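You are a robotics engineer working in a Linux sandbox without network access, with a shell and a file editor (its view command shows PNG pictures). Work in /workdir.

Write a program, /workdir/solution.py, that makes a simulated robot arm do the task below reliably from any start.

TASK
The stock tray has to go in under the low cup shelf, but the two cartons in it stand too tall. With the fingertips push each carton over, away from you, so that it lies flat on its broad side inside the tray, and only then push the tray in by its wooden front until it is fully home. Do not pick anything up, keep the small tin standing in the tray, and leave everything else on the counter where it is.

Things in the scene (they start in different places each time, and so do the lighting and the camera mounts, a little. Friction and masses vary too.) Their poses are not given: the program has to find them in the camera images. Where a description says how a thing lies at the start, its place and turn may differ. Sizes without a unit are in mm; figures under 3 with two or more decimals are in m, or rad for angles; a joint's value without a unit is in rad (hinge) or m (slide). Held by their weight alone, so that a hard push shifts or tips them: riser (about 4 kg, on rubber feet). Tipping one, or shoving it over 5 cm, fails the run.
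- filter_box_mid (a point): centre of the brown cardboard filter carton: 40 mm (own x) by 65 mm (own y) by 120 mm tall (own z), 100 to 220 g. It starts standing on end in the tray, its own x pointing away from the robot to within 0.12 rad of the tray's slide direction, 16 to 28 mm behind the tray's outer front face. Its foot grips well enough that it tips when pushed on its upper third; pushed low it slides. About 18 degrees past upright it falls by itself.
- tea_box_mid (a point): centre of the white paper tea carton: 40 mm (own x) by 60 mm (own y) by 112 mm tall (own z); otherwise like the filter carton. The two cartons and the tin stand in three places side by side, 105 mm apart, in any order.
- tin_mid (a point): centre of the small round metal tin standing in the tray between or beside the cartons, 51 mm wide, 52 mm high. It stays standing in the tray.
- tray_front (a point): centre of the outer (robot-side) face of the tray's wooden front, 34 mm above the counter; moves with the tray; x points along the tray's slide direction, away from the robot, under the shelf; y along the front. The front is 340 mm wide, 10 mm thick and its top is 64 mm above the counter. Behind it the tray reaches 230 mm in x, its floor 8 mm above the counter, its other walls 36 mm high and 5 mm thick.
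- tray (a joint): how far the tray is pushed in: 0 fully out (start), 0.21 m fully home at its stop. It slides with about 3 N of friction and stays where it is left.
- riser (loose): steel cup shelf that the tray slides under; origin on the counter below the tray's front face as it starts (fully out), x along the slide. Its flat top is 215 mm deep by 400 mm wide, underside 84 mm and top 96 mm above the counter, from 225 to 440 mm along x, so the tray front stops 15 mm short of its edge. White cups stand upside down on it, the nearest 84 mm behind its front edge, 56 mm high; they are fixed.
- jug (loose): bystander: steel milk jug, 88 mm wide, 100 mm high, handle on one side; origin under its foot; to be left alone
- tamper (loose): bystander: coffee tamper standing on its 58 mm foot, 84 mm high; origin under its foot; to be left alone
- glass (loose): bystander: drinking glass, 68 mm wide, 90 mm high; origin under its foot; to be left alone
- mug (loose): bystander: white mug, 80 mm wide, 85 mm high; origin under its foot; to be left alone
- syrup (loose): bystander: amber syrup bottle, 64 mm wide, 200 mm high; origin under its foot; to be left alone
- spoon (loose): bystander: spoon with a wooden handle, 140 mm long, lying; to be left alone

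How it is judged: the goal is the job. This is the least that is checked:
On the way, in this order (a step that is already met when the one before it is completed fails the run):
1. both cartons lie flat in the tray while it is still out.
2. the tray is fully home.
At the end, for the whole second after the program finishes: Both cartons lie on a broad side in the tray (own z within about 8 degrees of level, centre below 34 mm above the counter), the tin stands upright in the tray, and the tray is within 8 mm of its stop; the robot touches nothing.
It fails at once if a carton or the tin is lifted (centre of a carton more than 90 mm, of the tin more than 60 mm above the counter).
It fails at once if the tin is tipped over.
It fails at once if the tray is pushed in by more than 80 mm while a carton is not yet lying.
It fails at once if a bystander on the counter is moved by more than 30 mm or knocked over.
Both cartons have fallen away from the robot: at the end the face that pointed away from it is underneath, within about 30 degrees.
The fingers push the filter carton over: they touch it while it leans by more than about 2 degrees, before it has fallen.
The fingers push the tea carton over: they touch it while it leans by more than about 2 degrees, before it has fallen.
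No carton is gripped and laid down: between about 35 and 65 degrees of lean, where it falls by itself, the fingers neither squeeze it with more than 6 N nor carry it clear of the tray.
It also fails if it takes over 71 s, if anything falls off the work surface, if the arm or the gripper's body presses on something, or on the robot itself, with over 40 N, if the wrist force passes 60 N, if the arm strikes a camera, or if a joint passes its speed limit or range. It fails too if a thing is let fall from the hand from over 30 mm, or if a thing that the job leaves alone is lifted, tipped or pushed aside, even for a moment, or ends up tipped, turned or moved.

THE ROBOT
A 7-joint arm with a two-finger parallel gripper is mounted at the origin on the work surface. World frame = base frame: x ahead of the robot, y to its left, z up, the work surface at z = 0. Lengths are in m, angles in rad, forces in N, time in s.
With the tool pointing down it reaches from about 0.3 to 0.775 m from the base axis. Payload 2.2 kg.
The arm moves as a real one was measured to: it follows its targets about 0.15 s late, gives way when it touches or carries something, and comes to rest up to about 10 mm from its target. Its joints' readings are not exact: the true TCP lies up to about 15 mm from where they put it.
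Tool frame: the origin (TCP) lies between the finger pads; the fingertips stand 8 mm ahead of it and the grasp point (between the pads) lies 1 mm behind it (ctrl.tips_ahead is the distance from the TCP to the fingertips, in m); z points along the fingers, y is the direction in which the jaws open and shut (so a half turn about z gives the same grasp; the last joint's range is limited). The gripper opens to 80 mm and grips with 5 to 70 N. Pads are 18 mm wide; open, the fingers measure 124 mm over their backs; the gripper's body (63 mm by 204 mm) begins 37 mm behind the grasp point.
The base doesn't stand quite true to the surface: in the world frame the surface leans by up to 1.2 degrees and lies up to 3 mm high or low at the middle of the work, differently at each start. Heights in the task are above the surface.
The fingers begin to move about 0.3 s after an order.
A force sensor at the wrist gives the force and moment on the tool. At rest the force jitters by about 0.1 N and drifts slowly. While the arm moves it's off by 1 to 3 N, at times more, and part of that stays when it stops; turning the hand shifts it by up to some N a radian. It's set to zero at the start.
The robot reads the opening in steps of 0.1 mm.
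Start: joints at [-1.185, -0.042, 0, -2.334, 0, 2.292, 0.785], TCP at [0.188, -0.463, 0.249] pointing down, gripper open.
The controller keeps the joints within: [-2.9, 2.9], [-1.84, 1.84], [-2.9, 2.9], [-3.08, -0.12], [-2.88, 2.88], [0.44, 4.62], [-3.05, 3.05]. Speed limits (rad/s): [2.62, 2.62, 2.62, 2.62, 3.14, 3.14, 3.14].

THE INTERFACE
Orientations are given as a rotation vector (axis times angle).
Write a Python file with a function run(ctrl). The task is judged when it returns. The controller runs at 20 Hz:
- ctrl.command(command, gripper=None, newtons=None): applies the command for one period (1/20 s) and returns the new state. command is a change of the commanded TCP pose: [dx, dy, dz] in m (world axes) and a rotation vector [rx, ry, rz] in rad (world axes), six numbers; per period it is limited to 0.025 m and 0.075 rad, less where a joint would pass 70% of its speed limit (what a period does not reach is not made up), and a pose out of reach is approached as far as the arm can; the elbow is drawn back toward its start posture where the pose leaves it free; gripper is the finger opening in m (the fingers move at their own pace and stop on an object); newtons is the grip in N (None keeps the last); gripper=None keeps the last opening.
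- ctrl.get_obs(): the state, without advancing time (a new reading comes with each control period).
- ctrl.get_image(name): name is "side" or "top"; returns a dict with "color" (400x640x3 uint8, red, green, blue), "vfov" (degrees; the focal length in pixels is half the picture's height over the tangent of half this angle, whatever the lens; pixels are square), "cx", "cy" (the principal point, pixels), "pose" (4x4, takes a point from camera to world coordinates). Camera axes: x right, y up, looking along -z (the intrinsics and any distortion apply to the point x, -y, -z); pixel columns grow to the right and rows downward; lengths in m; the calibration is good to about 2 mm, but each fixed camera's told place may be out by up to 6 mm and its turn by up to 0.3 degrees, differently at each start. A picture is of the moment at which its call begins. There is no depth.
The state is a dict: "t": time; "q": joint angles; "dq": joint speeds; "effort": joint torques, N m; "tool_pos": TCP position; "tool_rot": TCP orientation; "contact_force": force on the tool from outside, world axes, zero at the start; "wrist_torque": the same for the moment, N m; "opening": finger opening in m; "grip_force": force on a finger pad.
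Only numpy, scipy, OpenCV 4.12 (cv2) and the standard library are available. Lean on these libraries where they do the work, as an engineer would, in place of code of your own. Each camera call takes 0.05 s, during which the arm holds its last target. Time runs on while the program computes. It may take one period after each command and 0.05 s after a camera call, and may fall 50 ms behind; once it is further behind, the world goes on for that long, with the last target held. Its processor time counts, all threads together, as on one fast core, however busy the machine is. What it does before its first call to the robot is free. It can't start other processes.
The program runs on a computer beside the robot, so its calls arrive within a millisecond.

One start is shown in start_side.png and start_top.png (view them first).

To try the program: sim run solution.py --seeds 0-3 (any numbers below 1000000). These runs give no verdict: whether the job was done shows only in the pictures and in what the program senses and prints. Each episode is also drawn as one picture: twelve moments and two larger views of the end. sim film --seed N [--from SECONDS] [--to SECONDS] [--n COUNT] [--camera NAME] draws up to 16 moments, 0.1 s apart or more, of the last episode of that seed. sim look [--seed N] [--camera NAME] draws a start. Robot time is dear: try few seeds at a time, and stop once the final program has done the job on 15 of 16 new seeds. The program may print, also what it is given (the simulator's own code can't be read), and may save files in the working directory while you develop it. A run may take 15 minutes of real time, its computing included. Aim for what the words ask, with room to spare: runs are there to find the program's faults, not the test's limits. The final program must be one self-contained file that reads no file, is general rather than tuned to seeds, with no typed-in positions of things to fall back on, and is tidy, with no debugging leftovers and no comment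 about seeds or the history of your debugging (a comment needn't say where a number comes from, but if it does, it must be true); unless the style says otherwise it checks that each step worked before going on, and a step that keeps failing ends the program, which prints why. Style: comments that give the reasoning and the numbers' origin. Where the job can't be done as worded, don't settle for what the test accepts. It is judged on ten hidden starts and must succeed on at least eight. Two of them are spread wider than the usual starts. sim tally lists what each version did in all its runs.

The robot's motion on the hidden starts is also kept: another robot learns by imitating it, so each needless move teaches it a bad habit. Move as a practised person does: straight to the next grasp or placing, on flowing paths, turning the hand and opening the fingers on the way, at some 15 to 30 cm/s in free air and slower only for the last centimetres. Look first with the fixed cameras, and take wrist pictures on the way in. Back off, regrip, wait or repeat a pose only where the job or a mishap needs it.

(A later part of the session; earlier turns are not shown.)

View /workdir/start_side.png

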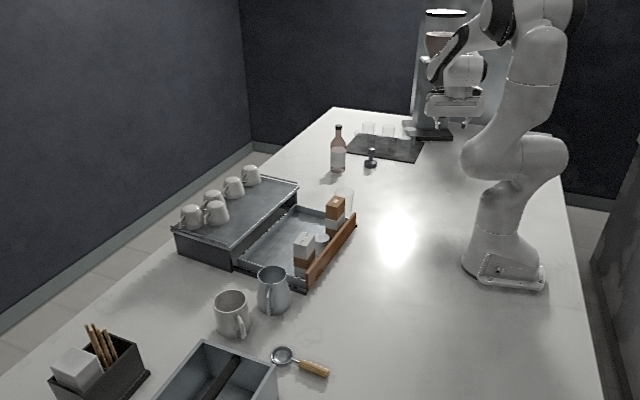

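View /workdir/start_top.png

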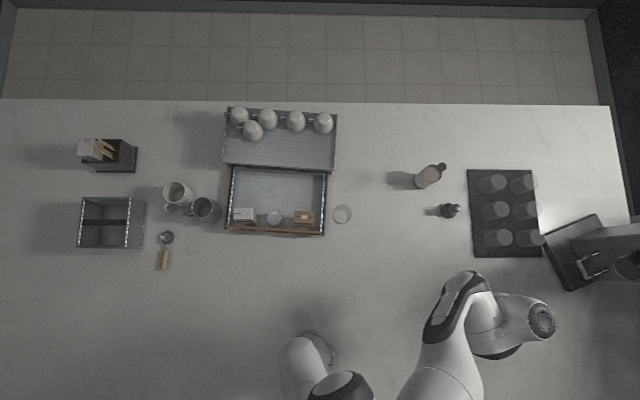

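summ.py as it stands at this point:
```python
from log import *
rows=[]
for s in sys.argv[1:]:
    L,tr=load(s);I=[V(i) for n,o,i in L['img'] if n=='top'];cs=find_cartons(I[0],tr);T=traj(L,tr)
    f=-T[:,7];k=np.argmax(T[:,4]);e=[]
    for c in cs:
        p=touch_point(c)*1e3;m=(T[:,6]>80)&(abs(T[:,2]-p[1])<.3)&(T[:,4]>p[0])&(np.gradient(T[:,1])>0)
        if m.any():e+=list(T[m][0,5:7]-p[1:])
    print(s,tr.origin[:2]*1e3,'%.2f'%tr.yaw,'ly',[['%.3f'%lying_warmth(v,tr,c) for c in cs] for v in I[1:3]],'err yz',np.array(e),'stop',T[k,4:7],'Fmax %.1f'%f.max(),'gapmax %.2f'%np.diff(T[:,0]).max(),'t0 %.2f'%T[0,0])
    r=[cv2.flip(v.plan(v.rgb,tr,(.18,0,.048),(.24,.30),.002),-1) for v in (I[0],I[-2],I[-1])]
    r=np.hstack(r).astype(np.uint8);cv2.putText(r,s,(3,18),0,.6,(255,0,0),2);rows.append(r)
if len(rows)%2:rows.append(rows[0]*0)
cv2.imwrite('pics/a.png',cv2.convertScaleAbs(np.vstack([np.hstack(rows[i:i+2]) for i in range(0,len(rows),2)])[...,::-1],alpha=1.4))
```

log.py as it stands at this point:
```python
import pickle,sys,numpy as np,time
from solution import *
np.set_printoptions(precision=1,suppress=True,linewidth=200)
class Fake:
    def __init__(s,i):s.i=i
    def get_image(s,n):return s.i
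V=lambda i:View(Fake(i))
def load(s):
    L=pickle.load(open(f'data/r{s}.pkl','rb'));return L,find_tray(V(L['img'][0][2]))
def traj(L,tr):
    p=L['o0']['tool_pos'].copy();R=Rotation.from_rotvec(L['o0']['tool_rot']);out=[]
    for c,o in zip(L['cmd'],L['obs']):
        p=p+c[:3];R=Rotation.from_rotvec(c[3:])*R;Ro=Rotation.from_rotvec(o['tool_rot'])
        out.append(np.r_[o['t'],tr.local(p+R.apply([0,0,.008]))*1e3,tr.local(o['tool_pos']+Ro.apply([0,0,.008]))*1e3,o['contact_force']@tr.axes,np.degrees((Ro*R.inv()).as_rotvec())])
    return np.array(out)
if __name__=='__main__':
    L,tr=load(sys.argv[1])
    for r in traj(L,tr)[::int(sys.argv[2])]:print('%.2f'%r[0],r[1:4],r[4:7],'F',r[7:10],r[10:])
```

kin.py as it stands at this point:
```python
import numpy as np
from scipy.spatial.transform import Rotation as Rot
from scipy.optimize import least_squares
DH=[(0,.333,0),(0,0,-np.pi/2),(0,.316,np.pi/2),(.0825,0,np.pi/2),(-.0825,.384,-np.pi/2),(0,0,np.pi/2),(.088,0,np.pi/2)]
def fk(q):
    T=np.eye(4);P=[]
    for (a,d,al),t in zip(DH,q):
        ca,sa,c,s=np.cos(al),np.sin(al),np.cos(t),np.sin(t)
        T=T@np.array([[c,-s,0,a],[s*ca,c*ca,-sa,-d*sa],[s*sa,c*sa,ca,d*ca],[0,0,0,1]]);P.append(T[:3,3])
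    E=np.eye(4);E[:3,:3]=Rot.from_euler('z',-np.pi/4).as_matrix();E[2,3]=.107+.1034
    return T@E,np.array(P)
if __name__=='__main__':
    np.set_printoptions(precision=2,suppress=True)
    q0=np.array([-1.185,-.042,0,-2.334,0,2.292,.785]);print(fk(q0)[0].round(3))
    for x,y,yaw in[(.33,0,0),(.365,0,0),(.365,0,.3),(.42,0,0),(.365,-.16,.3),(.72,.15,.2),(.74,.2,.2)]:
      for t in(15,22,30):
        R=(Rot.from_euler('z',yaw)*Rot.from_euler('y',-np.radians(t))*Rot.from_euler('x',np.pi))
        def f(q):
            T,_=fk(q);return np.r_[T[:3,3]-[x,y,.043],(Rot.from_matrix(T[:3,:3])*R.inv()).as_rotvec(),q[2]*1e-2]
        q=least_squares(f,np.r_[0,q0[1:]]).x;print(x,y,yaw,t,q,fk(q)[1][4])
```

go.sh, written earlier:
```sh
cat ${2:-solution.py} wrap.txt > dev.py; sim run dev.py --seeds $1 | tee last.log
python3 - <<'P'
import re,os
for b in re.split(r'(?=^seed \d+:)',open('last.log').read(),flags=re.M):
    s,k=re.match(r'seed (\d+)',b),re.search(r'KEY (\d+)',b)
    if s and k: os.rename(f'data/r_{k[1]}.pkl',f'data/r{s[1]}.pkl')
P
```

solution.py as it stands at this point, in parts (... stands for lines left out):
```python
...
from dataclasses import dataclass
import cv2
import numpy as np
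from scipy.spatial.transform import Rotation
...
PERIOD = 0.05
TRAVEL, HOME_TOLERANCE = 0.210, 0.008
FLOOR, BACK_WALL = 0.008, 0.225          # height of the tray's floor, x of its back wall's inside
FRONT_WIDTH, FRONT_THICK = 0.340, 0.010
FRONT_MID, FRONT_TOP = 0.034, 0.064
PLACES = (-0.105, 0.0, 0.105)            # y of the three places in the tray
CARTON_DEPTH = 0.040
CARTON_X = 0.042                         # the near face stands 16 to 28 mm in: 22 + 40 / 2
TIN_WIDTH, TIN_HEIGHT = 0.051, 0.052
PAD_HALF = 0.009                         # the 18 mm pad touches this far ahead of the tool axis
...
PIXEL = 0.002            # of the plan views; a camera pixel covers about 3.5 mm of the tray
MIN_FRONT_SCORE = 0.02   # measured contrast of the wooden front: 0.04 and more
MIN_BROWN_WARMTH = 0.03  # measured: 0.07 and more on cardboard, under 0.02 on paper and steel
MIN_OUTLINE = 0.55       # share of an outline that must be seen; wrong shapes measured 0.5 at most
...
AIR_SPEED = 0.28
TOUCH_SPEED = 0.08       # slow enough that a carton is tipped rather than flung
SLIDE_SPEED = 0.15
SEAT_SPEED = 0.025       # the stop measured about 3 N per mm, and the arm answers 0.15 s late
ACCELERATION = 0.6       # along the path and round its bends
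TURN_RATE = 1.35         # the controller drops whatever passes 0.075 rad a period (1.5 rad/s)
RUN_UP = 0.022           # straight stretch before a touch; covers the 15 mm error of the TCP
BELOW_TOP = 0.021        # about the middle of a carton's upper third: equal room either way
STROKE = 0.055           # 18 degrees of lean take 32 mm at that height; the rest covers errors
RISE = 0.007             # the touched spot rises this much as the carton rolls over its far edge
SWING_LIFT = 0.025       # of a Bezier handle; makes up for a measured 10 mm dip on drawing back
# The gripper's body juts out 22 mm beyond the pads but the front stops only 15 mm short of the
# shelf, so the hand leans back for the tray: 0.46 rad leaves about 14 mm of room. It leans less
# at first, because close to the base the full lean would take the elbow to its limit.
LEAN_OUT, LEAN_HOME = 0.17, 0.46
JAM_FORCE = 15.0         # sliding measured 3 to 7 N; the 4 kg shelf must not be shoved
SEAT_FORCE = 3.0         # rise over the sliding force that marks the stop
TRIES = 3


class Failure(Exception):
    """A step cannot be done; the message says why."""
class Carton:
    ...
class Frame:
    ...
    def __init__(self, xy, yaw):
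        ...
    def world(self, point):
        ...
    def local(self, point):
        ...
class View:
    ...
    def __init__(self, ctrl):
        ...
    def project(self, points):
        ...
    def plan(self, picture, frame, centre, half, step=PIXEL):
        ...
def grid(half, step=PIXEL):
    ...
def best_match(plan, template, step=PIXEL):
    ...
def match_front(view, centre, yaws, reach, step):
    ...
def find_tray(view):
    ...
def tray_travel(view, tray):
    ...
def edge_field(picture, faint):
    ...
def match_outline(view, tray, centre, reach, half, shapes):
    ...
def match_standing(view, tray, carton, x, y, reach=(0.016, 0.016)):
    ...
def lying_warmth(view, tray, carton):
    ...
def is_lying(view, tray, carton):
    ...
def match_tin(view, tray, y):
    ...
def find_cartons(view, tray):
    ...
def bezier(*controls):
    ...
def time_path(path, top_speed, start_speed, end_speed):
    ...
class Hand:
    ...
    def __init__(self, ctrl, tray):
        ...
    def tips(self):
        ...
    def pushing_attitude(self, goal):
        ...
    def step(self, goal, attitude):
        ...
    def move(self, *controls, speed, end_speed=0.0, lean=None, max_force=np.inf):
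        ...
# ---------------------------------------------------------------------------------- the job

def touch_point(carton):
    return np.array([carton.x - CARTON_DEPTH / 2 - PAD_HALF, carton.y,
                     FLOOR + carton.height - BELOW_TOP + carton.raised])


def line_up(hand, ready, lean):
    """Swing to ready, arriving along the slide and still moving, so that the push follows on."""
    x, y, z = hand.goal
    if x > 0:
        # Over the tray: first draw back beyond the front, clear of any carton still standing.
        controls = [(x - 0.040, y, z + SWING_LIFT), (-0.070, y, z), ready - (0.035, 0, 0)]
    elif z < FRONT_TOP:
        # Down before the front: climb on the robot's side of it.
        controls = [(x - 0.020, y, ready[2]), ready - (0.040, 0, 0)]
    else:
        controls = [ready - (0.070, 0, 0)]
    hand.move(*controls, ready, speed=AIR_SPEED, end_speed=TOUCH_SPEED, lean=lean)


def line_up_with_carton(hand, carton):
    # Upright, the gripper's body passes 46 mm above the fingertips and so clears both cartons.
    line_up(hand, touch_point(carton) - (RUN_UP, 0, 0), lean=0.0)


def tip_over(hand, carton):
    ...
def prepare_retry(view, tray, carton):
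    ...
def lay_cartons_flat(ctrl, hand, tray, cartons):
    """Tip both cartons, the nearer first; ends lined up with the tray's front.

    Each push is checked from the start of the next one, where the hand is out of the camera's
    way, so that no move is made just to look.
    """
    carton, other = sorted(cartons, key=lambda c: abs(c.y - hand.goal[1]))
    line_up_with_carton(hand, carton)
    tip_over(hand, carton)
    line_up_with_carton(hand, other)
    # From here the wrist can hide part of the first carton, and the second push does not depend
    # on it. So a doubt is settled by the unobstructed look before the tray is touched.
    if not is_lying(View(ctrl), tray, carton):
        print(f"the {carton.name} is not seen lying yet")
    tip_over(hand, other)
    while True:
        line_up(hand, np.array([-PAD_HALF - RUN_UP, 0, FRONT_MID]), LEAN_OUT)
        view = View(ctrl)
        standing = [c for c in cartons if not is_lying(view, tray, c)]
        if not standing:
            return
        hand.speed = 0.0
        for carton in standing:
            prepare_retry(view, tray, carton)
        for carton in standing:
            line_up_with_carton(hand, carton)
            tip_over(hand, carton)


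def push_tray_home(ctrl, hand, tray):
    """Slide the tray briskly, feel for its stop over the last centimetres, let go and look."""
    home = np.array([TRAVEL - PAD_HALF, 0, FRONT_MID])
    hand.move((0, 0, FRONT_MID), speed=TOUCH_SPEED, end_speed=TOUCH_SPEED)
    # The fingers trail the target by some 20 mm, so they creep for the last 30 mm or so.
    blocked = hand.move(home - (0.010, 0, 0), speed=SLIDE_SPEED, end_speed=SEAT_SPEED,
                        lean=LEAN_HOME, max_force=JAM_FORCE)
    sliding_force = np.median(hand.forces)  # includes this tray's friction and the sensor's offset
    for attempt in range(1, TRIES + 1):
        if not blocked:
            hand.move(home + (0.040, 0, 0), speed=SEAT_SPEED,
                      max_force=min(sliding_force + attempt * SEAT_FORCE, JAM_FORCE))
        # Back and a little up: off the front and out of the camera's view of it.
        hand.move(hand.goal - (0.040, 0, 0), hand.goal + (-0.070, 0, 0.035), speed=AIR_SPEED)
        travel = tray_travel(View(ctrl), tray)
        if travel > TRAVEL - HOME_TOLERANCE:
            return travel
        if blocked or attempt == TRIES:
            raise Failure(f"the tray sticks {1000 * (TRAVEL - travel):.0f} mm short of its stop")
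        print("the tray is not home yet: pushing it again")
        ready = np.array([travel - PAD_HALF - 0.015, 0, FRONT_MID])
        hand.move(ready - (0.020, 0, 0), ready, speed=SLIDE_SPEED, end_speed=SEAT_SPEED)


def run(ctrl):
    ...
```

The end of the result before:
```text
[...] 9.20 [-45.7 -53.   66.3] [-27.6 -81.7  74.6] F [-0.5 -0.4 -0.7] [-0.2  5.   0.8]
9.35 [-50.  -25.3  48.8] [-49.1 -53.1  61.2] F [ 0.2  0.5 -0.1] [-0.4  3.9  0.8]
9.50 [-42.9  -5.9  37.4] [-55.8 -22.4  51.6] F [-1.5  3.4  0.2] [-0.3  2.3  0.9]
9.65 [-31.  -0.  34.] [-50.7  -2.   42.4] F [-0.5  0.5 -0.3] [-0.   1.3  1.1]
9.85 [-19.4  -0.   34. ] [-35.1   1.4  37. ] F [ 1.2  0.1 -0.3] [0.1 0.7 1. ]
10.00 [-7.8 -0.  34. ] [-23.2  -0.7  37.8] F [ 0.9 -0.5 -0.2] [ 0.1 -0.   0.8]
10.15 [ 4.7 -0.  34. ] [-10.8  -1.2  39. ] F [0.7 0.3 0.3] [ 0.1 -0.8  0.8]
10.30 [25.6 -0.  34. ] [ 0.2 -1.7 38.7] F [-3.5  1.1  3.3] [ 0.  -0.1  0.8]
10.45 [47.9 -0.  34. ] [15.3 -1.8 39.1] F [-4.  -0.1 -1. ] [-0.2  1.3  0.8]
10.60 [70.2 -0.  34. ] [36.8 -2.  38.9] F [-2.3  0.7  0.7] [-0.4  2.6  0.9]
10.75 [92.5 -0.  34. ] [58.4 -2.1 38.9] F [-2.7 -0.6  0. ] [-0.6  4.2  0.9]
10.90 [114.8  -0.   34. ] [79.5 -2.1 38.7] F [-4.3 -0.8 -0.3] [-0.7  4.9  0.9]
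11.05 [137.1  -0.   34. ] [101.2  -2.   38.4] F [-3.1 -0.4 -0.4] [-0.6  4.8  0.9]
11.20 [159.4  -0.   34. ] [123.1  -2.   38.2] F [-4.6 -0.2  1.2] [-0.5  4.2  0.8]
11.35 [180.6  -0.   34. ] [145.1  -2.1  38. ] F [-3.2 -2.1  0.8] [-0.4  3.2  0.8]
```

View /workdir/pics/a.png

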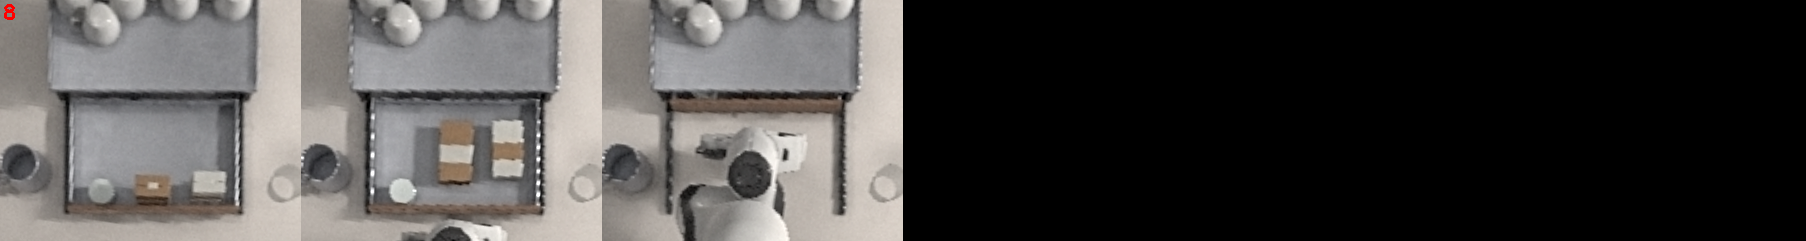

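```bash
cd /workdir; sed -i 's/(-0.070, y, z), ready - (0.035, 0, 0)\]/(-0.055, y, z), ready - (0.030, 0, 0)]/' solution.py; bash go.sh 1000-1007 | grep -v -e KEY -e drawn -e printed; python3 summ.py $(seq 1000 1007)
```

View /workdir/pics/a.png

```text
seed 1000: ran (12.0 s)
  peaks (forces smoothed over 0.04 s; joint_speed as a share of its limit): {'wrist_N': 11.45, 'joint_speed': 0.36}
    done: both cartons lie flat and the tray is home (210 mm in)
seed 1001: ran (11.9 s)
  peaks (forces smoothed over 0.04 s; joint_speed as a share of its limit): {'wrist_N': 10.71, 'joint_speed': 0.34}
    done: both cartons lie flat and the tray is home (208 mm in)
seed 1002: ran (11.75 s)
  peaks (forces smoothed over 0.04 s; joint_speed as a share of its limit): {'wrist_N': 11.82, 'joint_speed': 0.34}
    done: both cartons lie flat and the tray is home (209 mm in)
seed 1003: ran (11.8 s)
  peaks (forces smoothed over 0.04 s; joint_speed as a share of its limit): {'wrist_N': 11.22, 'joint_speed': 0.4}
    done: both cartons lie flat and the tray is home (210 mm in)
seed 1004: ran (11.6 s)
  peaks (forces smoothed over 0.04 s; joint_speed as a share of its limit): {'wrist_N': 11.3, 'joint_speed': 0.37}
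    done: both cartons lie flat and the tray is home (208 mm in)
seed 1005: ran (12.15 s)
  peaks (forces smoothed over 0.04 s; joint_speed as a share of its limit): {'wrist_N': 11.82, 'joint_speed': 0.36}
    done: both cartons lie flat and the tray is home (208 mm in)
seed 1006: ran (11.95 s)
  peaks (forces smoothed over 0.04 s; joint_speed as a share of its limit): {'wrist_N': 11.53, 'joint_speed': 0.36}
    done: both cartons lie flat and the tray is home (212 mm in)
seed 1007: ran (12.2 s)
  peaks (forces smoothed over 0.04 s; joint_speed as a share of its limit): {'wrist_N': 12.02, 'joint_speed': 0.35}
    done: both cartons lie flat and the tray is home (209 mm in)
8 run
1000 [474.8  -2.8] -0.13 ly [['-0.009', '0.106'], ['0.111', '0.106']] err yz [-0.9  5.9  1.   5.6] stop [205.7  -0.3  38.7] Fmax 10.7 gapmax 0.10 t0 0.10
1001 [443.9 -33.3] 0.16 ly [['-0.012', '0.092'], ['0.101', '0.093']] err yz [-0.1  6.5  2.4  5.7] stop [205.8  -1.6  37.2] Fmax 10.2 gapmax 0.10 t0 0.10
1002 [441.4 -72.7] -0.05 ly [['0.114', '-0.021'], ['0.116', '0.111']] err yz [ 0.5  5.6 -0.5  6.1] stop [203.9  -0.2  38.2] Fmax 10.2 gapmax 0.10 t0 0.10
1003 [487.6  69.9] 0.07 ly [['-0.017', '0.099'], ['0.106', '0.099']] err yz [-1.2  5.5  1.1  5.7] stop [203.2  -0.3  38.9] Fmax 9.8 gapmax 0.10 t0 0.10
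1004 [452.1 -37.2] -0.05 ly [['0.111', '-0.015'], ['0.111', '0.106']] err yz [1.6 5.6 0.1 6.4] stop [208.3  -2.2  38.7] Fmax 9.5 gapmax 0.10 t0 0.10
1005 [421.   -1.5] 0.06 ly [['-0.018', '0.104'], ['0.110', '0.105']] err yz [-1.1  6.   1.4  5.8] stop [211.3   0.2  38.2] Fmax 9.8 gapmax 0.10 t0 0.10
1006 [465. -55.] -0.12 ly [['0.095', '-0.018'], ['0.095', '0.094']] err yz [ 0.3  5.4 -0.4  5.9] stop [208.3  -0.7  38.7] Fmax 9.6 gapmax 0.10 t0 0.10
1007 [413. 143.] -0.13 ly [['0.108', '-0.011'], ['0.108', '0.107']] err yz [-2.7  5.8 -1.8  5.8] stop [211.5  -3.2  38.2] Fmax 9.3 gapmax 0.10 t0 0.10
```

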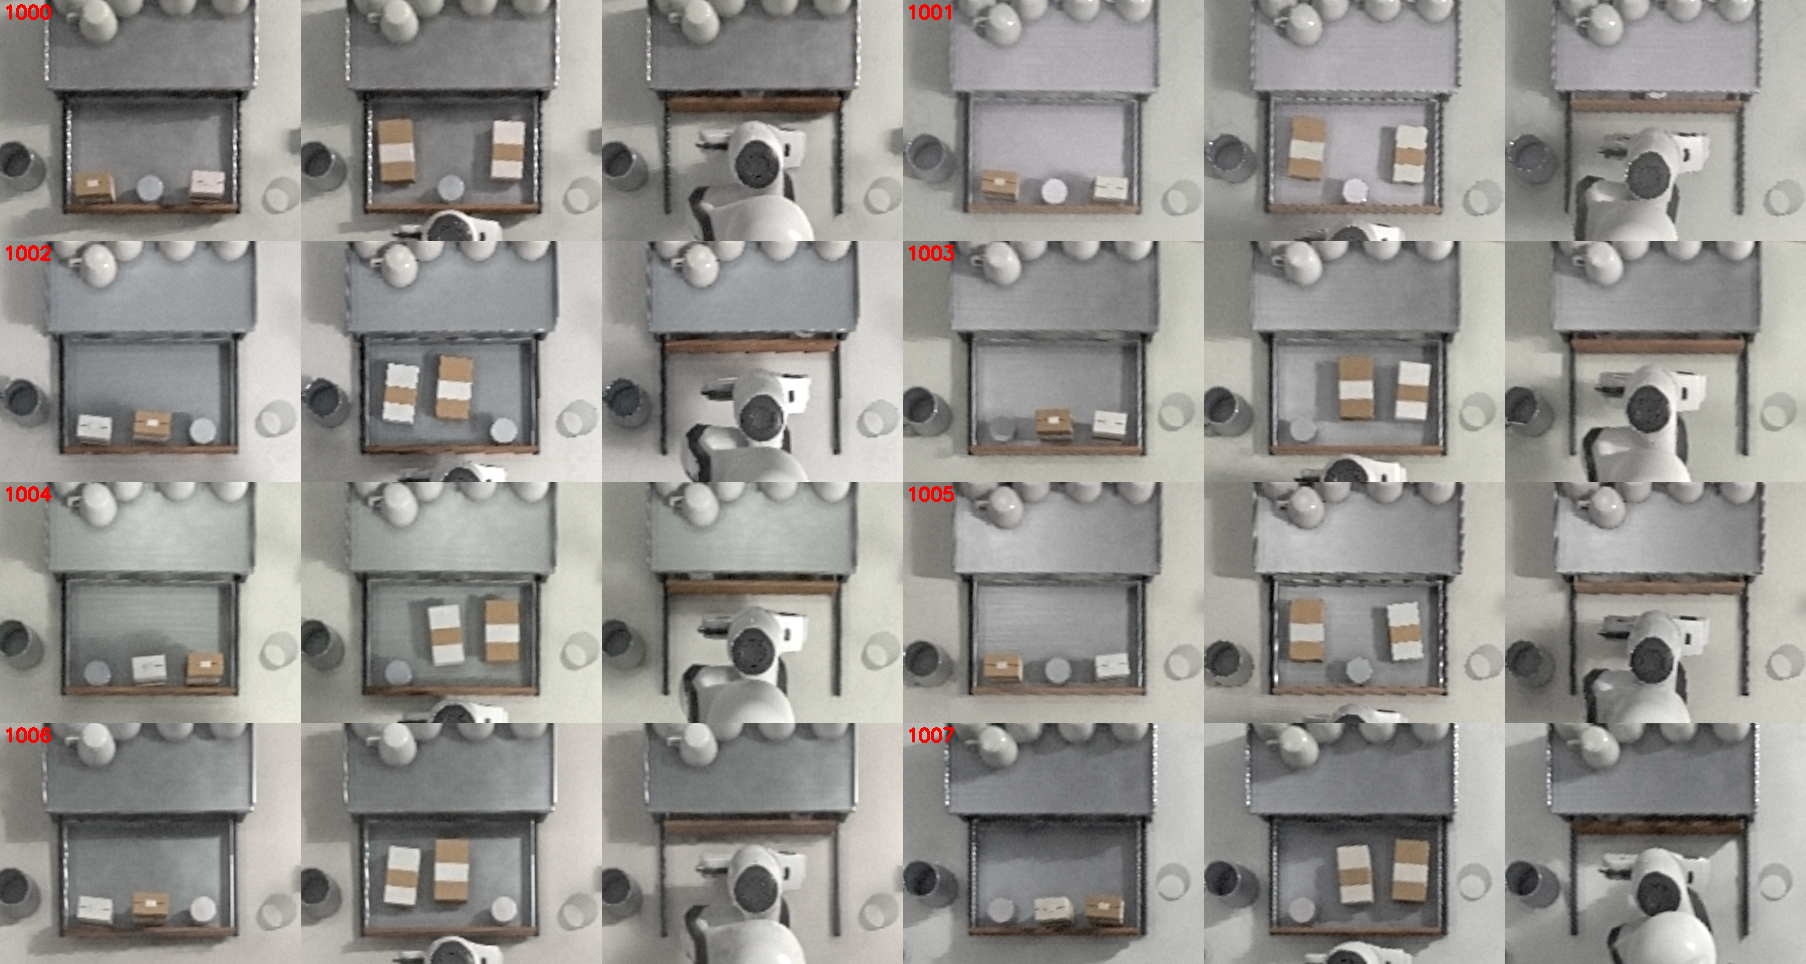

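```bash
cd /workdir; cat > wide.py <<'E'
from log import *
import solution as S, itertools
from kin import fk
rng=np.random.default_rng(0);worst=0
for s in range(14):
  im=pickle.load(open(f'data/s{s}.pkl','rb'))['top'];tr=find_tray(V(im));cs=find_cartons(V(im),tr)
  for k in range(8):
    new=Frame((rng.uniform(.34,.56),rng.uniform(-.27,.27)),rng.uniform(-.45,.45))
    M=np.eye(4);M[:3,:3]=new.axes@tr.axes.T;M[:3,3]=new.origin-M[:3,:3]@tr.origin
    v=V(dict(im,pose=M@im['pose']));t=find_tray(v);c=find_cartons(v,t)
    e=max(np.linalg.norm(t.world([a.x,a.y,0])-new.world([b.x,b.y,0])) for a,b in zip(c,cs));worst=max(worst,e)
print('worst carton error mm',worst*1e3)
q0=np.array([-1.185,-.042,0,-2.334,0,2.292,.785])
class Mock:
    tips_ahead=.008
    def __init__(s):
        s.q=q0.copy();T=fk(q0)[0];s.p=T[:3,3].copy();s.R=Rotation.from_matrix(T[:3,:3]);s.Q=[q0];s.mr=0;s.w=9
    def get_obs(s):return dict(tool_pos=s.p.copy(),tool_rot=s.R.as_rotvec(),contact_force=np.zeros(3))
    def command(s,c,**k):
        s.p=s.p+c[:3];s.R=Rotation.from_rotvec(c[3:])*s.R;s.mr=max(s.mr,np.linalg.norm(c[3:]))
        def err(q):T=fk(q)[0];return np.r_[T[:3,3]-s.p,(Rotation.from_matrix(T[:3,:3])*s.R.inv()).as_rotvec()]
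        for _ in range(2):
            e=err(s.q);J=np.array([(err(s.q+d)-e)/1e-6 for d in np.eye(7)*1e-6]).T;P=np.linalg.pinv(J)
            s.q=s.q-P@e+(np.eye(7)-P@J)@(q0-s.q)*.01
        s.Q.append(s.q);s.w=min(s.w,np.hypot(*fk(s.q)[1][4][:2]));return s.get_obs()
S.View=lambda c:None;S.is_lying=lambda *a:True;S.tray_travel=lambda *a:.21
for x,y,yaw in [(.36,-.22,.3),(.36,-.22,-.3),(.36,0,.3),(.36,0,-.3),(.36,.22,-.3),(.52,.22,.3),(.52,-.22,-.3),(.52,-.22,.3)]:
    m=Mock();tr=Frame((x,y),yaw);h=Hand(m,tr);cs=[Carton('a',.065,.12,(),.042,-.105),Carton('b',.06,.112,(),.042,.105)]
    lay_cartons_flat(m,h,tr,cs);push_tray_home(m,h,tr);Q=np.array(m.Q)
    print(x,y,yaw,'turn %.3f'%m.mr,'dq %.2f'%(abs(np.diff(Q,axis=0))/.05/np.r_[[2.62]*4,[3.14]*3]).max(),'q4 %.2f..%.2f'%(Q[:,3].min(),Q[:,3].max()),'q5 %.2f q7 %.2f'%(abs(Q[:,4]).max(),abs(Q[:,6]).max()),'wrist r %.2f'%m.w)
E
python3 wide.py
python3 - <<'E'
from log import *
for s in range(1000,1008):
    L,tr=load(s);a,b=[cv2.cvtColor(v.plan(v.rgb,tr,(.38,0,.12),(.09,.23),.002),cv2.COLOR_RGB2GRAY) for v in (V(L['img'][0][2]),V(L['img'][-1][2]))]
    print(s,'shelf shift mm',(cv2.findTransformECC(a,b,np.eye(2,3,dtype=np.float32),cv2.MOTION_TRANSLATION)[1][:,2]*2).astype(float).round(2).tolist())
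E
```

```bash
cd /workdir; sim film --seed 1003 --from 2.5 --to 7 --n 16 --camera side
```

```text
worst carton error mm 2.2600261013652956
0.36 -0.22 0.3 turn 0.067 dq 1.22 q4 -2.93..-2.24 q5 0.54 q7 0.80 wrist r 0.24
0.36 -0.22 -0.3 turn 0.067 dq 1.04 q4 -2.87..-2.07 q5 0.55 q7 0.98 wrist r 0.26
0.36 0 0.3 turn 0.067 dq 1.09 q4 -3.05..-2.29 q5 0.62 q7 0.86 wrist r 0.20
0.36 0 -0.3 turn 0.046 dq 2.80 q4 -3.02..-2.08 q5 2.07 q7 2.89 wrist r 0.22
0.36 0.22 -0.3 turn 0.030 dq 0.74 q4 -3.18..-2.22 q5 0.93 q7 2.46 wrist r 0.16
0.52 0.22 0.3 turn 0.047 dq 0.39 q4 -2.76..-1.38 q5 0.62 q7 1.38 wrist r 0.30
0.52 -0.22 -0.3 turn 0.054 dq 0.40 q4 -2.42..-1.38 q5 0.37 q7 1.03 wrist r 0.40
0.52 -0.22 0.3 turn 0.068 dq 0.38 q4 -2.46..-1.59 q5 0.52 q7 0.82 wrist r 0.39
1000 shelf shift mm [-0.01, -0.19]
1001 shelf shift mm [-0.06, -0.02]
1002 shelf shift mm [0.07, -0.09]
1003 shelf shift mm [0.02, -0.07]
1004 shelf shift mm [-0.01, -0.02]
1005 shelf shift mm [0.12, 0.0]
1006 shelf shift mm [0.0, -0.01]
1007 shelf shift mm [0.04, -0.16]
```

```text
picture: /workdir/pics/part_0_1003.png
```

View /workdir/pics/part_0_1003.png

```bash
cd /workdir; python3 - <<'E'
s=open('wide.py').read()
a=s.index('rng=');b=s.index('q0=');c=s.index('for x,y,yaw in')
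open('wide2.py','w').write(s[:a]+s[b:c]+'''
np.set_printoptions(precision=2)
def go(x,y,yaw,ys=(-.105,.105)):
    m=Mock();tr=Frame((x,y),yaw);h=Hand(m,tr);cs=[Carton('a',.065,.12,(),.042,ys[0]),Carton('b',.06,.112,(),.042,ys[1])]
    lay_cartons_flat(m,h,tr,cs);push_tray_home(m,h,tr);Q=np.array(m.Q);D=abs(np.diff(Q,axis=0))/.05/np.r_[[2.62]*4,[3.14]*3];k=D.max(1).argmax()
    print('%.2f %.2f %.2f'%(x,y,yaw),'dq %.2f j%d'%(D.max(),D[k].argmax()+1),'k',k,'/',len(Q),tr.local(fk(Q[k])[0][:3,3]),Q[k],'q4min %.2f at %d'%(Q[:,3].min(),Q[:,3].argmin()),'wr %.2f'%m.w);return Q
if __name__=='__main__':
  go(.4,-.157,-.225,(0,.105));go(.413,.143,-.13,(-.105,0));go(.421,0,.06);go(.424,.05,-.21)
  for r,az,yaw in itertools.product((.39,.42),(-.5,-.25,0,.25,.5),(-.33,.33)):go(r*np.cos(az),r*np.sin(az),yaw)
''')
E
python3 wide2.py
python3 - <<'E'
from log import *
np.set_printoptions(precision=2)
L,tr=load(1007)
for o in L['obs'][::8]:print('%.2f'%o['t'],o['q'],tr.local(o['tool_pos']))
E
```

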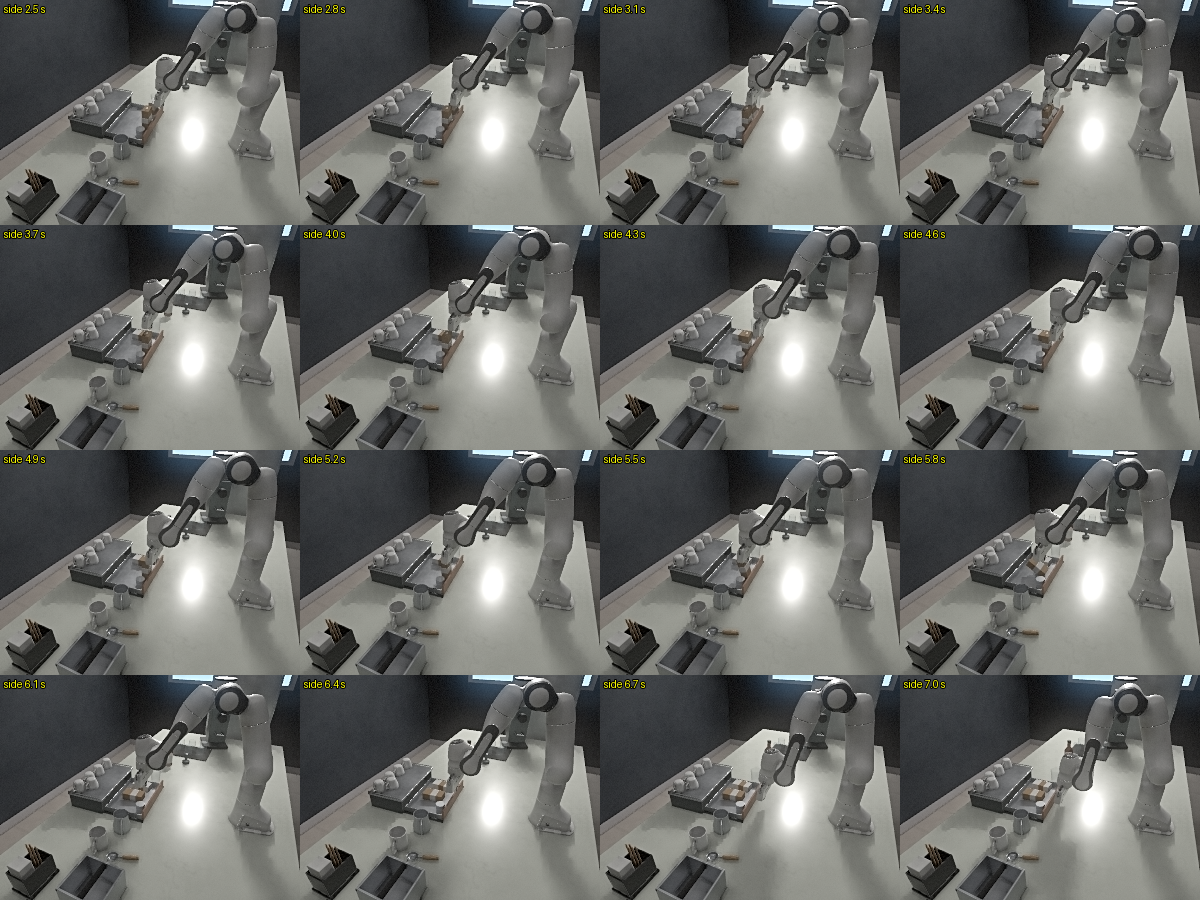

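```text
0.40 -0.16 -0.23 dq 0.96 j3 k 119 / 219 [-0.04  0.04  0.07] [-0.61  0.14  0.22 -2.83 -0.45  3.11  1.06] q4min -2.83 at 119 wr 0.27
0.41 0.14 -0.13 dq 0.86 j3 k 129 / 229 [-0.04 -0.    0.08] [-0.19  0.16  0.44 -2.77 -0.54  3.04  1.69] q4min -2.98 at 32 wr 0.23
0.42 0.00 0.06 dq 1.19 j3 k 128 / 228 [-0.04  0.04  0.07] [-0.35  0.14  0.31 -2.84 -0.6   3.1   1.27] q4min -2.84 at 127 wr 0.27
0.42 0.05 -0.21 dq 0.89 j3 k 131 / 231 [-0.04  0.04  0.07] [-0.21  0.19  0.33 -2.76 -0.56  3.06  1.67] q4min -2.91 at 30 wr 0.25
0.34 -0.19 -0.33 dq 2.07 j5 k 114 / 215 [-0.04  0.05  0.08] [-0.78  0.03  0.35 -2.96 -0.2   3.12  0.89] q4min -2.96 at 114 wr 0.23
0.34 -0.19 0.33 dq 2.66 j3 k 126 / 227 [-0.04  0.05  0.08] [-0.77 -0.    0.29 -3.02  0.04  3.14 -0.06] q4min -3.03 at 125 wr 0.21
0.38 -0.10 -0.33 dq 1.86 j3 k 121 / 221 [-0.04  0.04  0.07] [-0.47  0.1   0.2  -2.91 -0.57  3.14  1.42] q4min -2.91 at 120 wr 0.25
0.38 -0.10 0.33 dq 4.69 j5 k 127 / 228 [-0.04  0.05  0.08] [-0.66  0.    0.47 -3.01 -0.03  3.14  0.29] q4min -3.01 at 127 wr 0.21
0.39 0.00 -0.33 dq 1.58 j3 k 127 / 227 [-0.04  0.04  0.07] [-0.29  0.12  0.28 -2.87 -0.61  3.12  1.71] q4min -2.96 at 30 wr 0.24
0.39 0.00 0.33 dq 3.25 j5 k 129 / 230 [-0.04  0.05  0.08] [-0.52  0.02  0.55 -2.98 -0.26  3.13  0.74] q4min -2.98 at 129 wr 0.22
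0.38 0.10 -0.33 dq 1.33 j3 k 137 / 236 [-0.05  0.03  0.07] [ 0.02  0.17  0.18 -2.82 -0.79  3.14  2.11] q4min -3.05 at 35 wr 0.21
0.38 0.10 0.33 dq 2.14 j5 k 131 / 233 [-0.04  0.06  0.09] [-0.39  0.02  0.78 -2.93 -0.12  3.05  0.95] q4min -2.93 at 132 wr 0.24
0.34 0.19 -0.33 dq 1.12 j3 k 143 / 242 [-0.05  0.03  0.07] [ 0.2   0.2   0.26 -2.78 -0.79  3.11  2.36] q4min -3.23 at 37 wr 0.15
0.34 0.19 0.33 dq 1.60 j3 k 137 / 238 [-0.04  0.05  0.08] [-0.09  0.1   0.61 -2.88 -0.55  3.07  1.51] q4min -3.04 at 34 wr 0.21
0.37 -0.20 -0.33 dq 1.08 j3 k 115 / 215 [-0.04  0.04  0.07] [-0.69  0.12  0.18 -2.87 -0.42  3.13  1.01] q4min -2.87 at 115 wr 0.26
0.37 -0.20 0.33 dq 1.34 j5 k 126 / 227 [-0.04  0.05  0.08] [-0.84  0.05  0.3  -2.93 -0.22  3.1   0.13] q4min -2.94 at 125 wr 0.24
0.41 -0.10 -0.33 dq 1.06 j3 k 121 / 221 [-0.04  0.04  0.07] [-0.49  0.14  0.24 -2.83 -0.48  3.1   1.34] q4min -2.83 at 121 wr 0.27
0.41 -0.10 0.33 dq 1.51 j5 k 126 / 228 [-0.04  0.06  0.09] [-0.71  0.02  0.52 -2.92 -0.1   3.05  0.36] q4min -2.92 at 126 wr 0.25
0.42 0.00 -0.33 dq 0.96 j3 k 128 / 228 [-0.04  0.04  0.07] [-0.29  0.17  0.3  -2.78 -0.53  3.08  1.65] q4min -2.90 at 29 wr 0.26
0.42 0.00 0.33 dq 1.34 j3 k 129 / 230 [-0.04  0.05  0.08] [-0.5   0.09  0.49 -2.88 -0.44  3.08  0.87] q4min -2.88 at 128 wr 0.26
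0.41 0.10 -0.33 dq 0.87 j3 k 135 / 234 [-0.05  0.03  0.07] [-0.01  0.22  0.24 -2.75 -0.67  3.1   2.01] q4min -3.02 at 32 wr 0.22
0.41 0.10 0.33 dq 1.21 j3 k 134 / 234 [-0.04  0.04  0.07] [-0.18  0.15  0.37 -2.83 -0.68  3.1   1.32] q4min -2.85 at 30 wr 0.27
0.37 0.20 -0.33 dq 0.76 j3 k 144 / 243 [-0.05  0.03  0.07] [ 0.18  0.24  0.3  -2.7  -0.7   3.07  2.28] q4min -3.17 at 36 wr 0.17
0.37 0.20 0.33 dq 1.07 j3 k 139 / 239 [-0.04  0.04  0.07] [ 0.04  0.17  0.42 -2.79 -0.71  3.07  1.61] q4min -3.00 at 33 wr 0.22
0.10 [-1.19 -0.04  0.   -2.34 -0.    2.29  0.79] [-0.14 -0.63  0.25]
0.50 [-1.17 -0.05  0.02 -2.38  0.    2.29  0.8 ] [-0.14 -0.61  0.24]
0.90 [-1.08 -0.2   0.1  -2.62  0.02  2.36  0.83] [-0.12 -0.51  0.21]
1.30 [-0.9  -0.34  0.17 -2.84  0.07  2.45  0.8 ] [-0.11 -0.4   0.18]
1.70 [-0.66 -0.38  0.28 -2.96  0.17  2.54  0.73] [-0.09 -0.29  0.16]
2.10 [-0.45 -0.31  0.43 -2.96  0.23  2.66  0.75] [-0.07 -0.19  0.14]
2.50 [-0.42 -0.09  0.55 -2.81  0.09  2.73  0.96] [-0.03 -0.11  0.12]
2.90 [-0.41  0.03  0.49 -2.7  -0.02  2.73  1.01] [ 0.01 -0.11  0.12]
3.30 [-0.35  0.09  0.41 -2.61 -0.06  2.71  1.03] [ 0.04 -0.1   0.12]
3.70 [-0.29  0.14  0.34 -2.53 -0.08  2.68  1.03] [ 0.07 -0.1   0.12]
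4.10 [-0.23  0.06  0.33 -2.64 -0.03  2.67  1.03] [ 0.02 -0.09  0.12]
4.50 [-0.08 -0.01  0.37 -2.75  0.01  2.72  1.18] [-0.04 -0.04  0.12]
4.95 [-0.03  0.09  0.33 -2.65 -0.06  2.73  1.27] [-0.01 -0.01  0.11]
5.35 [ 0.    0.14  0.27 -2.56 -0.07  2.72  1.27] [ 0.03 -0.01  0.11]
5.75 [ 0.03  0.19  0.22 -2.47 -0.08  2.68  1.25] [ 0.06 -0.01  0.12]
6.15 [ 0.06  0.21  0.2  -2.46 -0.08  2.67  1.25] [ 0.05 -0.01  0.11]
6.55 [ 0.14  0.11  0.2  -2.74 -0.07  2.91  1.31] [-0.03 -0.01  0.09]
7.00 [ 0.33  0.26 -0.01 -2.79 -0.21  3.2   1.45] [-0.04 -0.01  0.05]
7.40 [ 0.32  0.3  -0.02 -2.71 -0.21  3.2   1.45] [-0.01 -0.    0.05]
7.80 [ 0.27  0.35 -0.01 -2.61 -0.21  3.17  1.41] [ 0.03 -0.    0.05]
8.20 [ 0.24  0.44 -0.03 -2.49 -0.2   3.23  1.37] [ 0.09 -0.    0.05]
8.60 [ 0.23  0.54 -0.05 -2.36 -0.18  3.31  1.33] [ 0.14 -0.    0.05]
9.00 [ 0.21  0.61 -0.05 -2.25 -0.17  3.31  1.31] [ 0.18 -0.    0.05]
9.40 [ 0.2   0.63 -0.04 -2.22 -0.15  3.31  1.28] [ 0.19 -0.    0.05]
9.80 [ 0.2   0.64 -0.04 -2.19 -0.14  3.3   1.26] [ 0.2  -0.    0.05]
10.20 [ 0.19  0.65 -0.03 -2.17 -0.12  3.28  1.25] [ 0.21 -0.    0.04]
10.60 [ 0.2   0.63 -0.02 -2.24 -0.11  3.32  1.25] [ 0.18 -0.    0.04]
```

```bash
cd /workdir; python3 - <<'E'
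s=open('solution.py').read()
def rep(a,b):
    global s
    assert s.count(a)==1,a
    s=s.replace(a,b)
a=s.index("# The gripper's body juts");b=s.index('JAM_FORCE =')
s=s[:a]+'''MIN_RADIUS = 0.48        # of the approach's Bezier handle, to keep the elbow off its limit
TRAY_PUSH_HEIGHT = 0.040  # 24 mm below the front's top; the gripper's body is 22 mm above that top
# The gripper's body juts out 22 mm beyond the pads but the front stops only 15 mm short of the
# shelf, so the hand leans back: 0.46 rad leaves about 14 mm of room. It leans only during the
# slide, because leaning close to the base would line up the shoulder's and the wrist's axes.
LEAN = 0.46
'''+s[b:]
rep("def line_up(hand, ready, lean):","def line_up(hand, ready):")
rep('''        controls = [ready - (0.070, 0, 0)]
    hand.move(*controls, ready, speed=AIR_SPEED, end_speed=TOUCH_SPEED, lean=lean)''','''        # From the start pose: nearly straight, but bowed outwards if that passes close to the base.
        middle = hand.tray.world((hand.goal + ready) / 2)
        middle[:2] *= max(1.0, MIN_RADIUS / np.hypot(*middle[:2]))
        controls = [hand.tray.local(middle), ready - (0.060, 0, 0)]
    hand.move(*controls, ready, speed=AIR_SPEED, end_speed=TOUCH_SPEED)''')
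rep(", lean=0.0)",")")
rep("np.array([-PAD_HALF - RUN_UP, 0, FRONT_MID]), LEAN_OUT)","np.array([-PAD_HALF - RUN_UP, 0, TRAY_PUSH_HEIGHT]))")
rep("PAD_HALF, 0, FRONT_MID])","PAD_HALF, 0, TRAY_PUSH_HEIGHT])")
rep("hand.move((0, 0, FRONT_MID)","hand.move((0, 0, TRAY_PUSH_HEIGHT)")
rep("0.015, 0, FRONT_MID])","0.015, 0, TRAY_PUSH_HEIGHT])")
rep("lean=LEAN_HOME","lean=LEAN")
open('solution.py','w').write(s)
s=open('wide2.py').read().replace("'wr %.2f'%m.w);","'wr %.2f'%m.w,'x at 55mm beside',[np.round(p,3) for p in (tr.local(fk(q)[0][:3,3]) for q in Q) if p[1]>ys[0]-.055][0]);").replace(",tr.local(fk(Q[k])[0][:3,3]),Q[k],",",")
open('wide2.py','w').write(s)
E
python3 wide2.py
```

```text
0.40 -0.16 -0.23 dq 0.29 j4 k 210 / 219 q4min -2.77 at 120 wr 0.29 x at 55mm beside [-0.04 -0.05  0.13]
0.41 0.14 -0.13 dq 0.35 j3 k 160 / 229 q4min -2.85 at 38 wr 0.27 x at 55mm beside [-0.03 -0.16  0.13]
0.42 0.00 0.06 dq 0.36 j5 k 127 / 227 q4min -2.78 at 128 wr 0.29 x at 55mm beside [-0.06 -0.15  0.13]
0.42 0.05 -0.21 dq 0.37 j7 k 85 / 231 q4min -2.82 at 35 wr 0.28 x at 55mm beside [-0.03 -0.15  0.13]
0.34 -0.19 -0.33 dq 0.40 j5 k 116 / 215 q4min -2.90 at 116 wr 0.25 x at 55mm beside [-0.04 -0.15  0.14]
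0.34 -0.19 0.33 dq 0.45 j5 k 126 / 226 q4min -3.00 at 87 wr 0.22 x at 55mm beside [-0.13 -0.16  0.18]
0.38 -0.10 -0.33 dq 0.41 j5 k 122 / 221 q4min -2.87 at 123 wr 0.26 x at 55mm beside [-0.03 -0.16  0.14]
0.38 -0.10 0.33 dq 0.67 j5 k 127 / 227 q4min -2.94 at 86 wr 0.24 x at 55mm beside [-0.1  -0.16  0.15]
0.39 0.00 -0.33 dq 0.40 j7 k 81 / 227 q4min -2.90 at 34 wr 0.26 x at 55mm beside [-0.03 -0.15  0.13]
0.39 0.00 0.33 dq 0.80 j5 k 129 / 229 q4min -2.91 at 129 wr 0.25 x at 55mm beside [-0.08 -0.16  0.13]
0.38 0.10 -0.33 dq 0.51 j7 k 89 / 235 q4min -3.05 at 35 wr 0.21 x at 55mm beside [-0.03 -0.16  0.13]
0.38 0.10 0.33 dq 0.75 j5 k 132 / 232 q4min -2.88 at 133 wr 0.26 x at 55mm beside [-0.06 -0.16  0.13]
0.34 0.19 -0.33 dq 0.70 j5 k 94 / 241 q4min -3.23 at 37 wr 0.15 x at 55mm beside [-0.02 -0.16  0.13]
0.34 0.19 0.33 dq 0.61 j3 k 170 / 238 q4min -2.90 at 40 wr 0.26 x at 55mm beside [-0.05 -0.16  0.13]
0.37 -0.20 -0.33 dq 0.29 j7 k 14 / 215 q4min -2.80 at 116 wr 0.28 x at 55mm beside [-0.05 -0.15  0.14]
0.37 -0.20 0.33 dq 0.40 j1 k 156 / 226 q4min -2.91 at 87 wr 0.25 x at 55mm beside [-0.17 -0.16  0.2 ]
0.41 -0.10 -0.33 dq 0.30 j7 k 75 / 221 q4min -2.77 at 123 wr 0.29 x at 55mm beside [-0.04 -0.15  0.13]
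0.41 -0.10 0.33 dq 0.49 j5 k 127 / 227 q4min -2.86 at 86 wr 0.27 x at 55mm beside [-0.12 -0.16  0.15]
0.42 0.00 -0.33 dq 0.36 j7 k 82 / 228 q4min -2.83 at 34 wr 0.28 x at 55mm beside [-0.03 -0.15  0.13]
0.42 0.00 0.33 dq 0.50 j5 k 129 / 229 q4min -2.82 at 128 wr 0.28 x at 55mm beside [-0.08 -0.15  0.13]
0.41 0.10 -0.33 dq 0.44 j7 k 86 / 234 q4min -2.91 at 38 wr 0.25 x at 55mm beside [-0.02 -0.15  0.13]
0.41 0.10 0.33 dq 0.43 j5 k 133 / 233 q4min -2.79 at 134 wr 0.29 x at 55mm beside [-0.07 -0.15  0.13]
0.37 0.20 -0.33 dq 0.57 j5 k 93 / 242 q4min -3.17 at 36 wr 0.17 x at 55mm beside [-0.02 -0.16  0.13]
0.37 0.20 0.33 dq 0.45 j3 k 171 / 239 q4min -2.84 at 39 wr 0.28 x at 55mm beside [-0.06 -0.16  0.13]
```

```bash
cd /workdir; python3 - <<'E'
s=open('solution.py').read()
def rep(a,b):
    global s
    assert s.count(a)==1,a
    s=s.replace(a,b)
rep("MIN_RADIUS = 0.48        # of the approach's Bezier handle, to keep the elbow off its limit","MIN_RADIUS = 0.32        # the hand reaches in to about 0.3 m from the base axis")
rep('''        middle = hand.tray.world((hand.goal + ready) / 2)
        middle[:2] *= max(1.0, MIN_RADIUS / np.hypot(*middle[:2]))
        controls = [hand.tray.local(middle), ready - (0.060, 0, 0)]
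''','''        for bow in np.arange(0, 0.16, 0.01):
            controls = [(hand.goal + ready) / 2 + (bow, 0, 0), ready - (0.060, 0, 0)]
            path = hand.tray.world(bezier(hand.goal, *controls, ready))
            if np.hypot(path[:, 0], path[:, 1]).min() > MIN_RADIUS:
                break
''')
open('solution.py','w').write(s)
E
python3 wide2.py
cp solution.py probe.py; cat >> probe.py <<'E'

def run(ctrl):
    # dry run against an imaginary tray close to the base, short of the real one
    tray=Frame((.345,.15),-.33);h=Hand(ctrl,tray)
    def say(n): print(n,((h.tips()-h.goal)*1e3).round(1),np.round(h.state['q'],2))
    for c in (Carton('a',.065,.12,(),.042,-.105),Carton('b',.06,.112,(),.042,0.0)):
        line_up_with_carton(h,c);tip_over(h,c);say('pushed')
    line_up(h,np.array([-PAD_HALF-RUN_UP,0,TRAY_PUSH_HEIGHT]))
    h.move((0,0,TRAY_PUSH_HEIGHT),speed=.08)
    for i in range(6):h.step(h.goal,h.attitude)
    say('front')
E
sim run probe.py --seeds 1003
```

```text
0.40 -0.16 -0.23 dq 0.29 j4 k 209 / 218 q4min -2.77 at 119 wr 0.29 x at 55mm beside [-0.05 -0.05  0.13]
0.41 0.14 -0.13 dq 0.35 j3 k 159 / 228 q4min -2.95 at 33 wr 0.24 x at 55mm beside [-0.05 -0.16  0.13]
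0.42 0.00 0.06 dq 0.36 j5 k 126 / 226 q4min -2.78 at 127 wr 0.29 x at 55mm beside [-0.07 -0.15  0.13]
0.42 0.05 -0.21 dq 0.37 j7 k 84 / 230 q4min -2.88 at 32 wr 0.26 x at 55mm beside [-0.05 -0.15  0.13]
0.34 -0.19 -0.33 dq 0.39 j5 k 116 / 215 q4min -2.90 at 116 wr 0.25 x at 55mm beside [-0.04 -0.15  0.14]
0.34 -0.19 0.33 dq 0.45 j5 k 126 / 226 q4min -3.00 at 87 wr 0.22 x at 55mm beside [-0.14 -0.16  0.18]
0.38 -0.10 -0.33 dq 0.41 j5 k 121 / 220 q4min -2.87 at 122 wr 0.26 x at 55mm beside [-0.04 -0.15  0.13]
0.38 -0.10 0.33 dq 0.67 j5 k 127 / 227 q4min -2.94 at 86 wr 0.24 x at 55mm beside [-0.11 -0.15  0.15]
0.39 0.00 -0.33 dq 0.40 j7 k 80 / 226 q4min -2.94 at 31 wr 0.24 x at 55mm beside [-0.04 -0.15  0.13]
0.39 0.00 0.33 dq 0.79 j5 k 129 / 229 q4min -2.91 at 129 wr 0.25 x at 55mm beside [-0.1  -0.16  0.14]
0.38 0.10 -0.33 dq 0.51 j7 k 89 / 235 q4min -3.05 at 35 wr 0.21 x at 55mm beside [-0.03 -0.16  0.13]
0.38 0.10 0.33 dq 0.74 j5 k 132 / 232 q4min -2.88 at 133 wr 0.26 x at 55mm beside [-0.08 -0.15  0.13]
0.34 0.19 -0.33 dq 0.70 j5 k 94 / 241 q4min -3.23 at 37 wr 0.15 x at 55mm beside [-0.02 -0.16  0.13]
0.34 0.19 0.33 dq 0.61 j3 k 168 / 237 q4min -2.96 at 36 wr 0.24 x at 55mm beside [-0.06 -0.15  0.13]
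0.37 -0.20 -0.33 dq 0.29 j7 k 14 / 215 q4min -2.80 at 116 wr 0.28 x at 55mm beside [-0.05 -0.15  0.14]
0.37 -0.20 0.33 dq 0.40 j1 k 156 / 226 q4min -2.91 at 87 wr 0.25 x at 55mm beside [-0.17 -0.16  0.2 ]
0.41 -0.10 -0.33 dq 0.30 j7 k 74 / 220 q4min -2.77 at 122 wr 0.29 x at 55mm beside [-0.05 -0.15  0.14]
0.41 -0.10 0.33 dq 0.49 j5 k 127 / 227 q4min -2.86 at 86 wr 0.27 x at 55mm beside [-0.13 -0.15  0.16]
0.42 0.00 -0.33 dq 0.36 j7 k 81 / 227 q4min -2.87 at 30 wr 0.27 x at 55mm beside [-0.04 -0.15  0.13]
0.42 0.00 0.33 dq 0.50 j5 k 129 / 229 q4min -2.82 at 128 wr 0.28 x at 55mm beside [-0.11 -0.16  0.14]
0.41 0.10 -0.33 dq 0.44 j7 k 85 / 233 q4min -2.96 at 34 wr 0.24 x at 55mm beside [-0.03 -0.15  0.13]
0.41 0.10 0.33 dq 0.43 j5 k 133 / 233 q4min -2.82 at 31 wr 0.28 x at 55mm beside [-0.09 -0.15  0.13]
0.37 0.20 -0.33 dq 0.57 j5 k 93 / 242 q4min -3.17 at 36 wr 0.17 x at 55mm beside [-0.02 -0.16  0.13]
0.37 0.20 0.33 dq 0.44 j3 k 170 / 238 q4min -2.96 at 34 wr 0.24 x at 55mm beside [-0.07 -0.15  0.13]
seed 1003: ran (9.0 s)
  peaks (forces smoothed over 0.04 s; joint_speed as a share of its limit): {'wrist_N': 1.88, 'joint_speed': 0.7}
  printed:
    pushed [ -9.3 -58.7  27. ] [-1.28 -0.95  1.43 -2.79  1.2   2.13  0.38]
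    pushed [ -8.7 -61.7  26.3] [-1.15 -0.56  1.49 -2.7   0.9   2.43  0.8 ]
    front [  0.1 -57.4  25.7] [-1.41 -0.25  1.91 -2.84  0.87  2.83  0.93]
seed 1003 drawn, picture: /workdir/pics/film_42_1003.png
1 run
```

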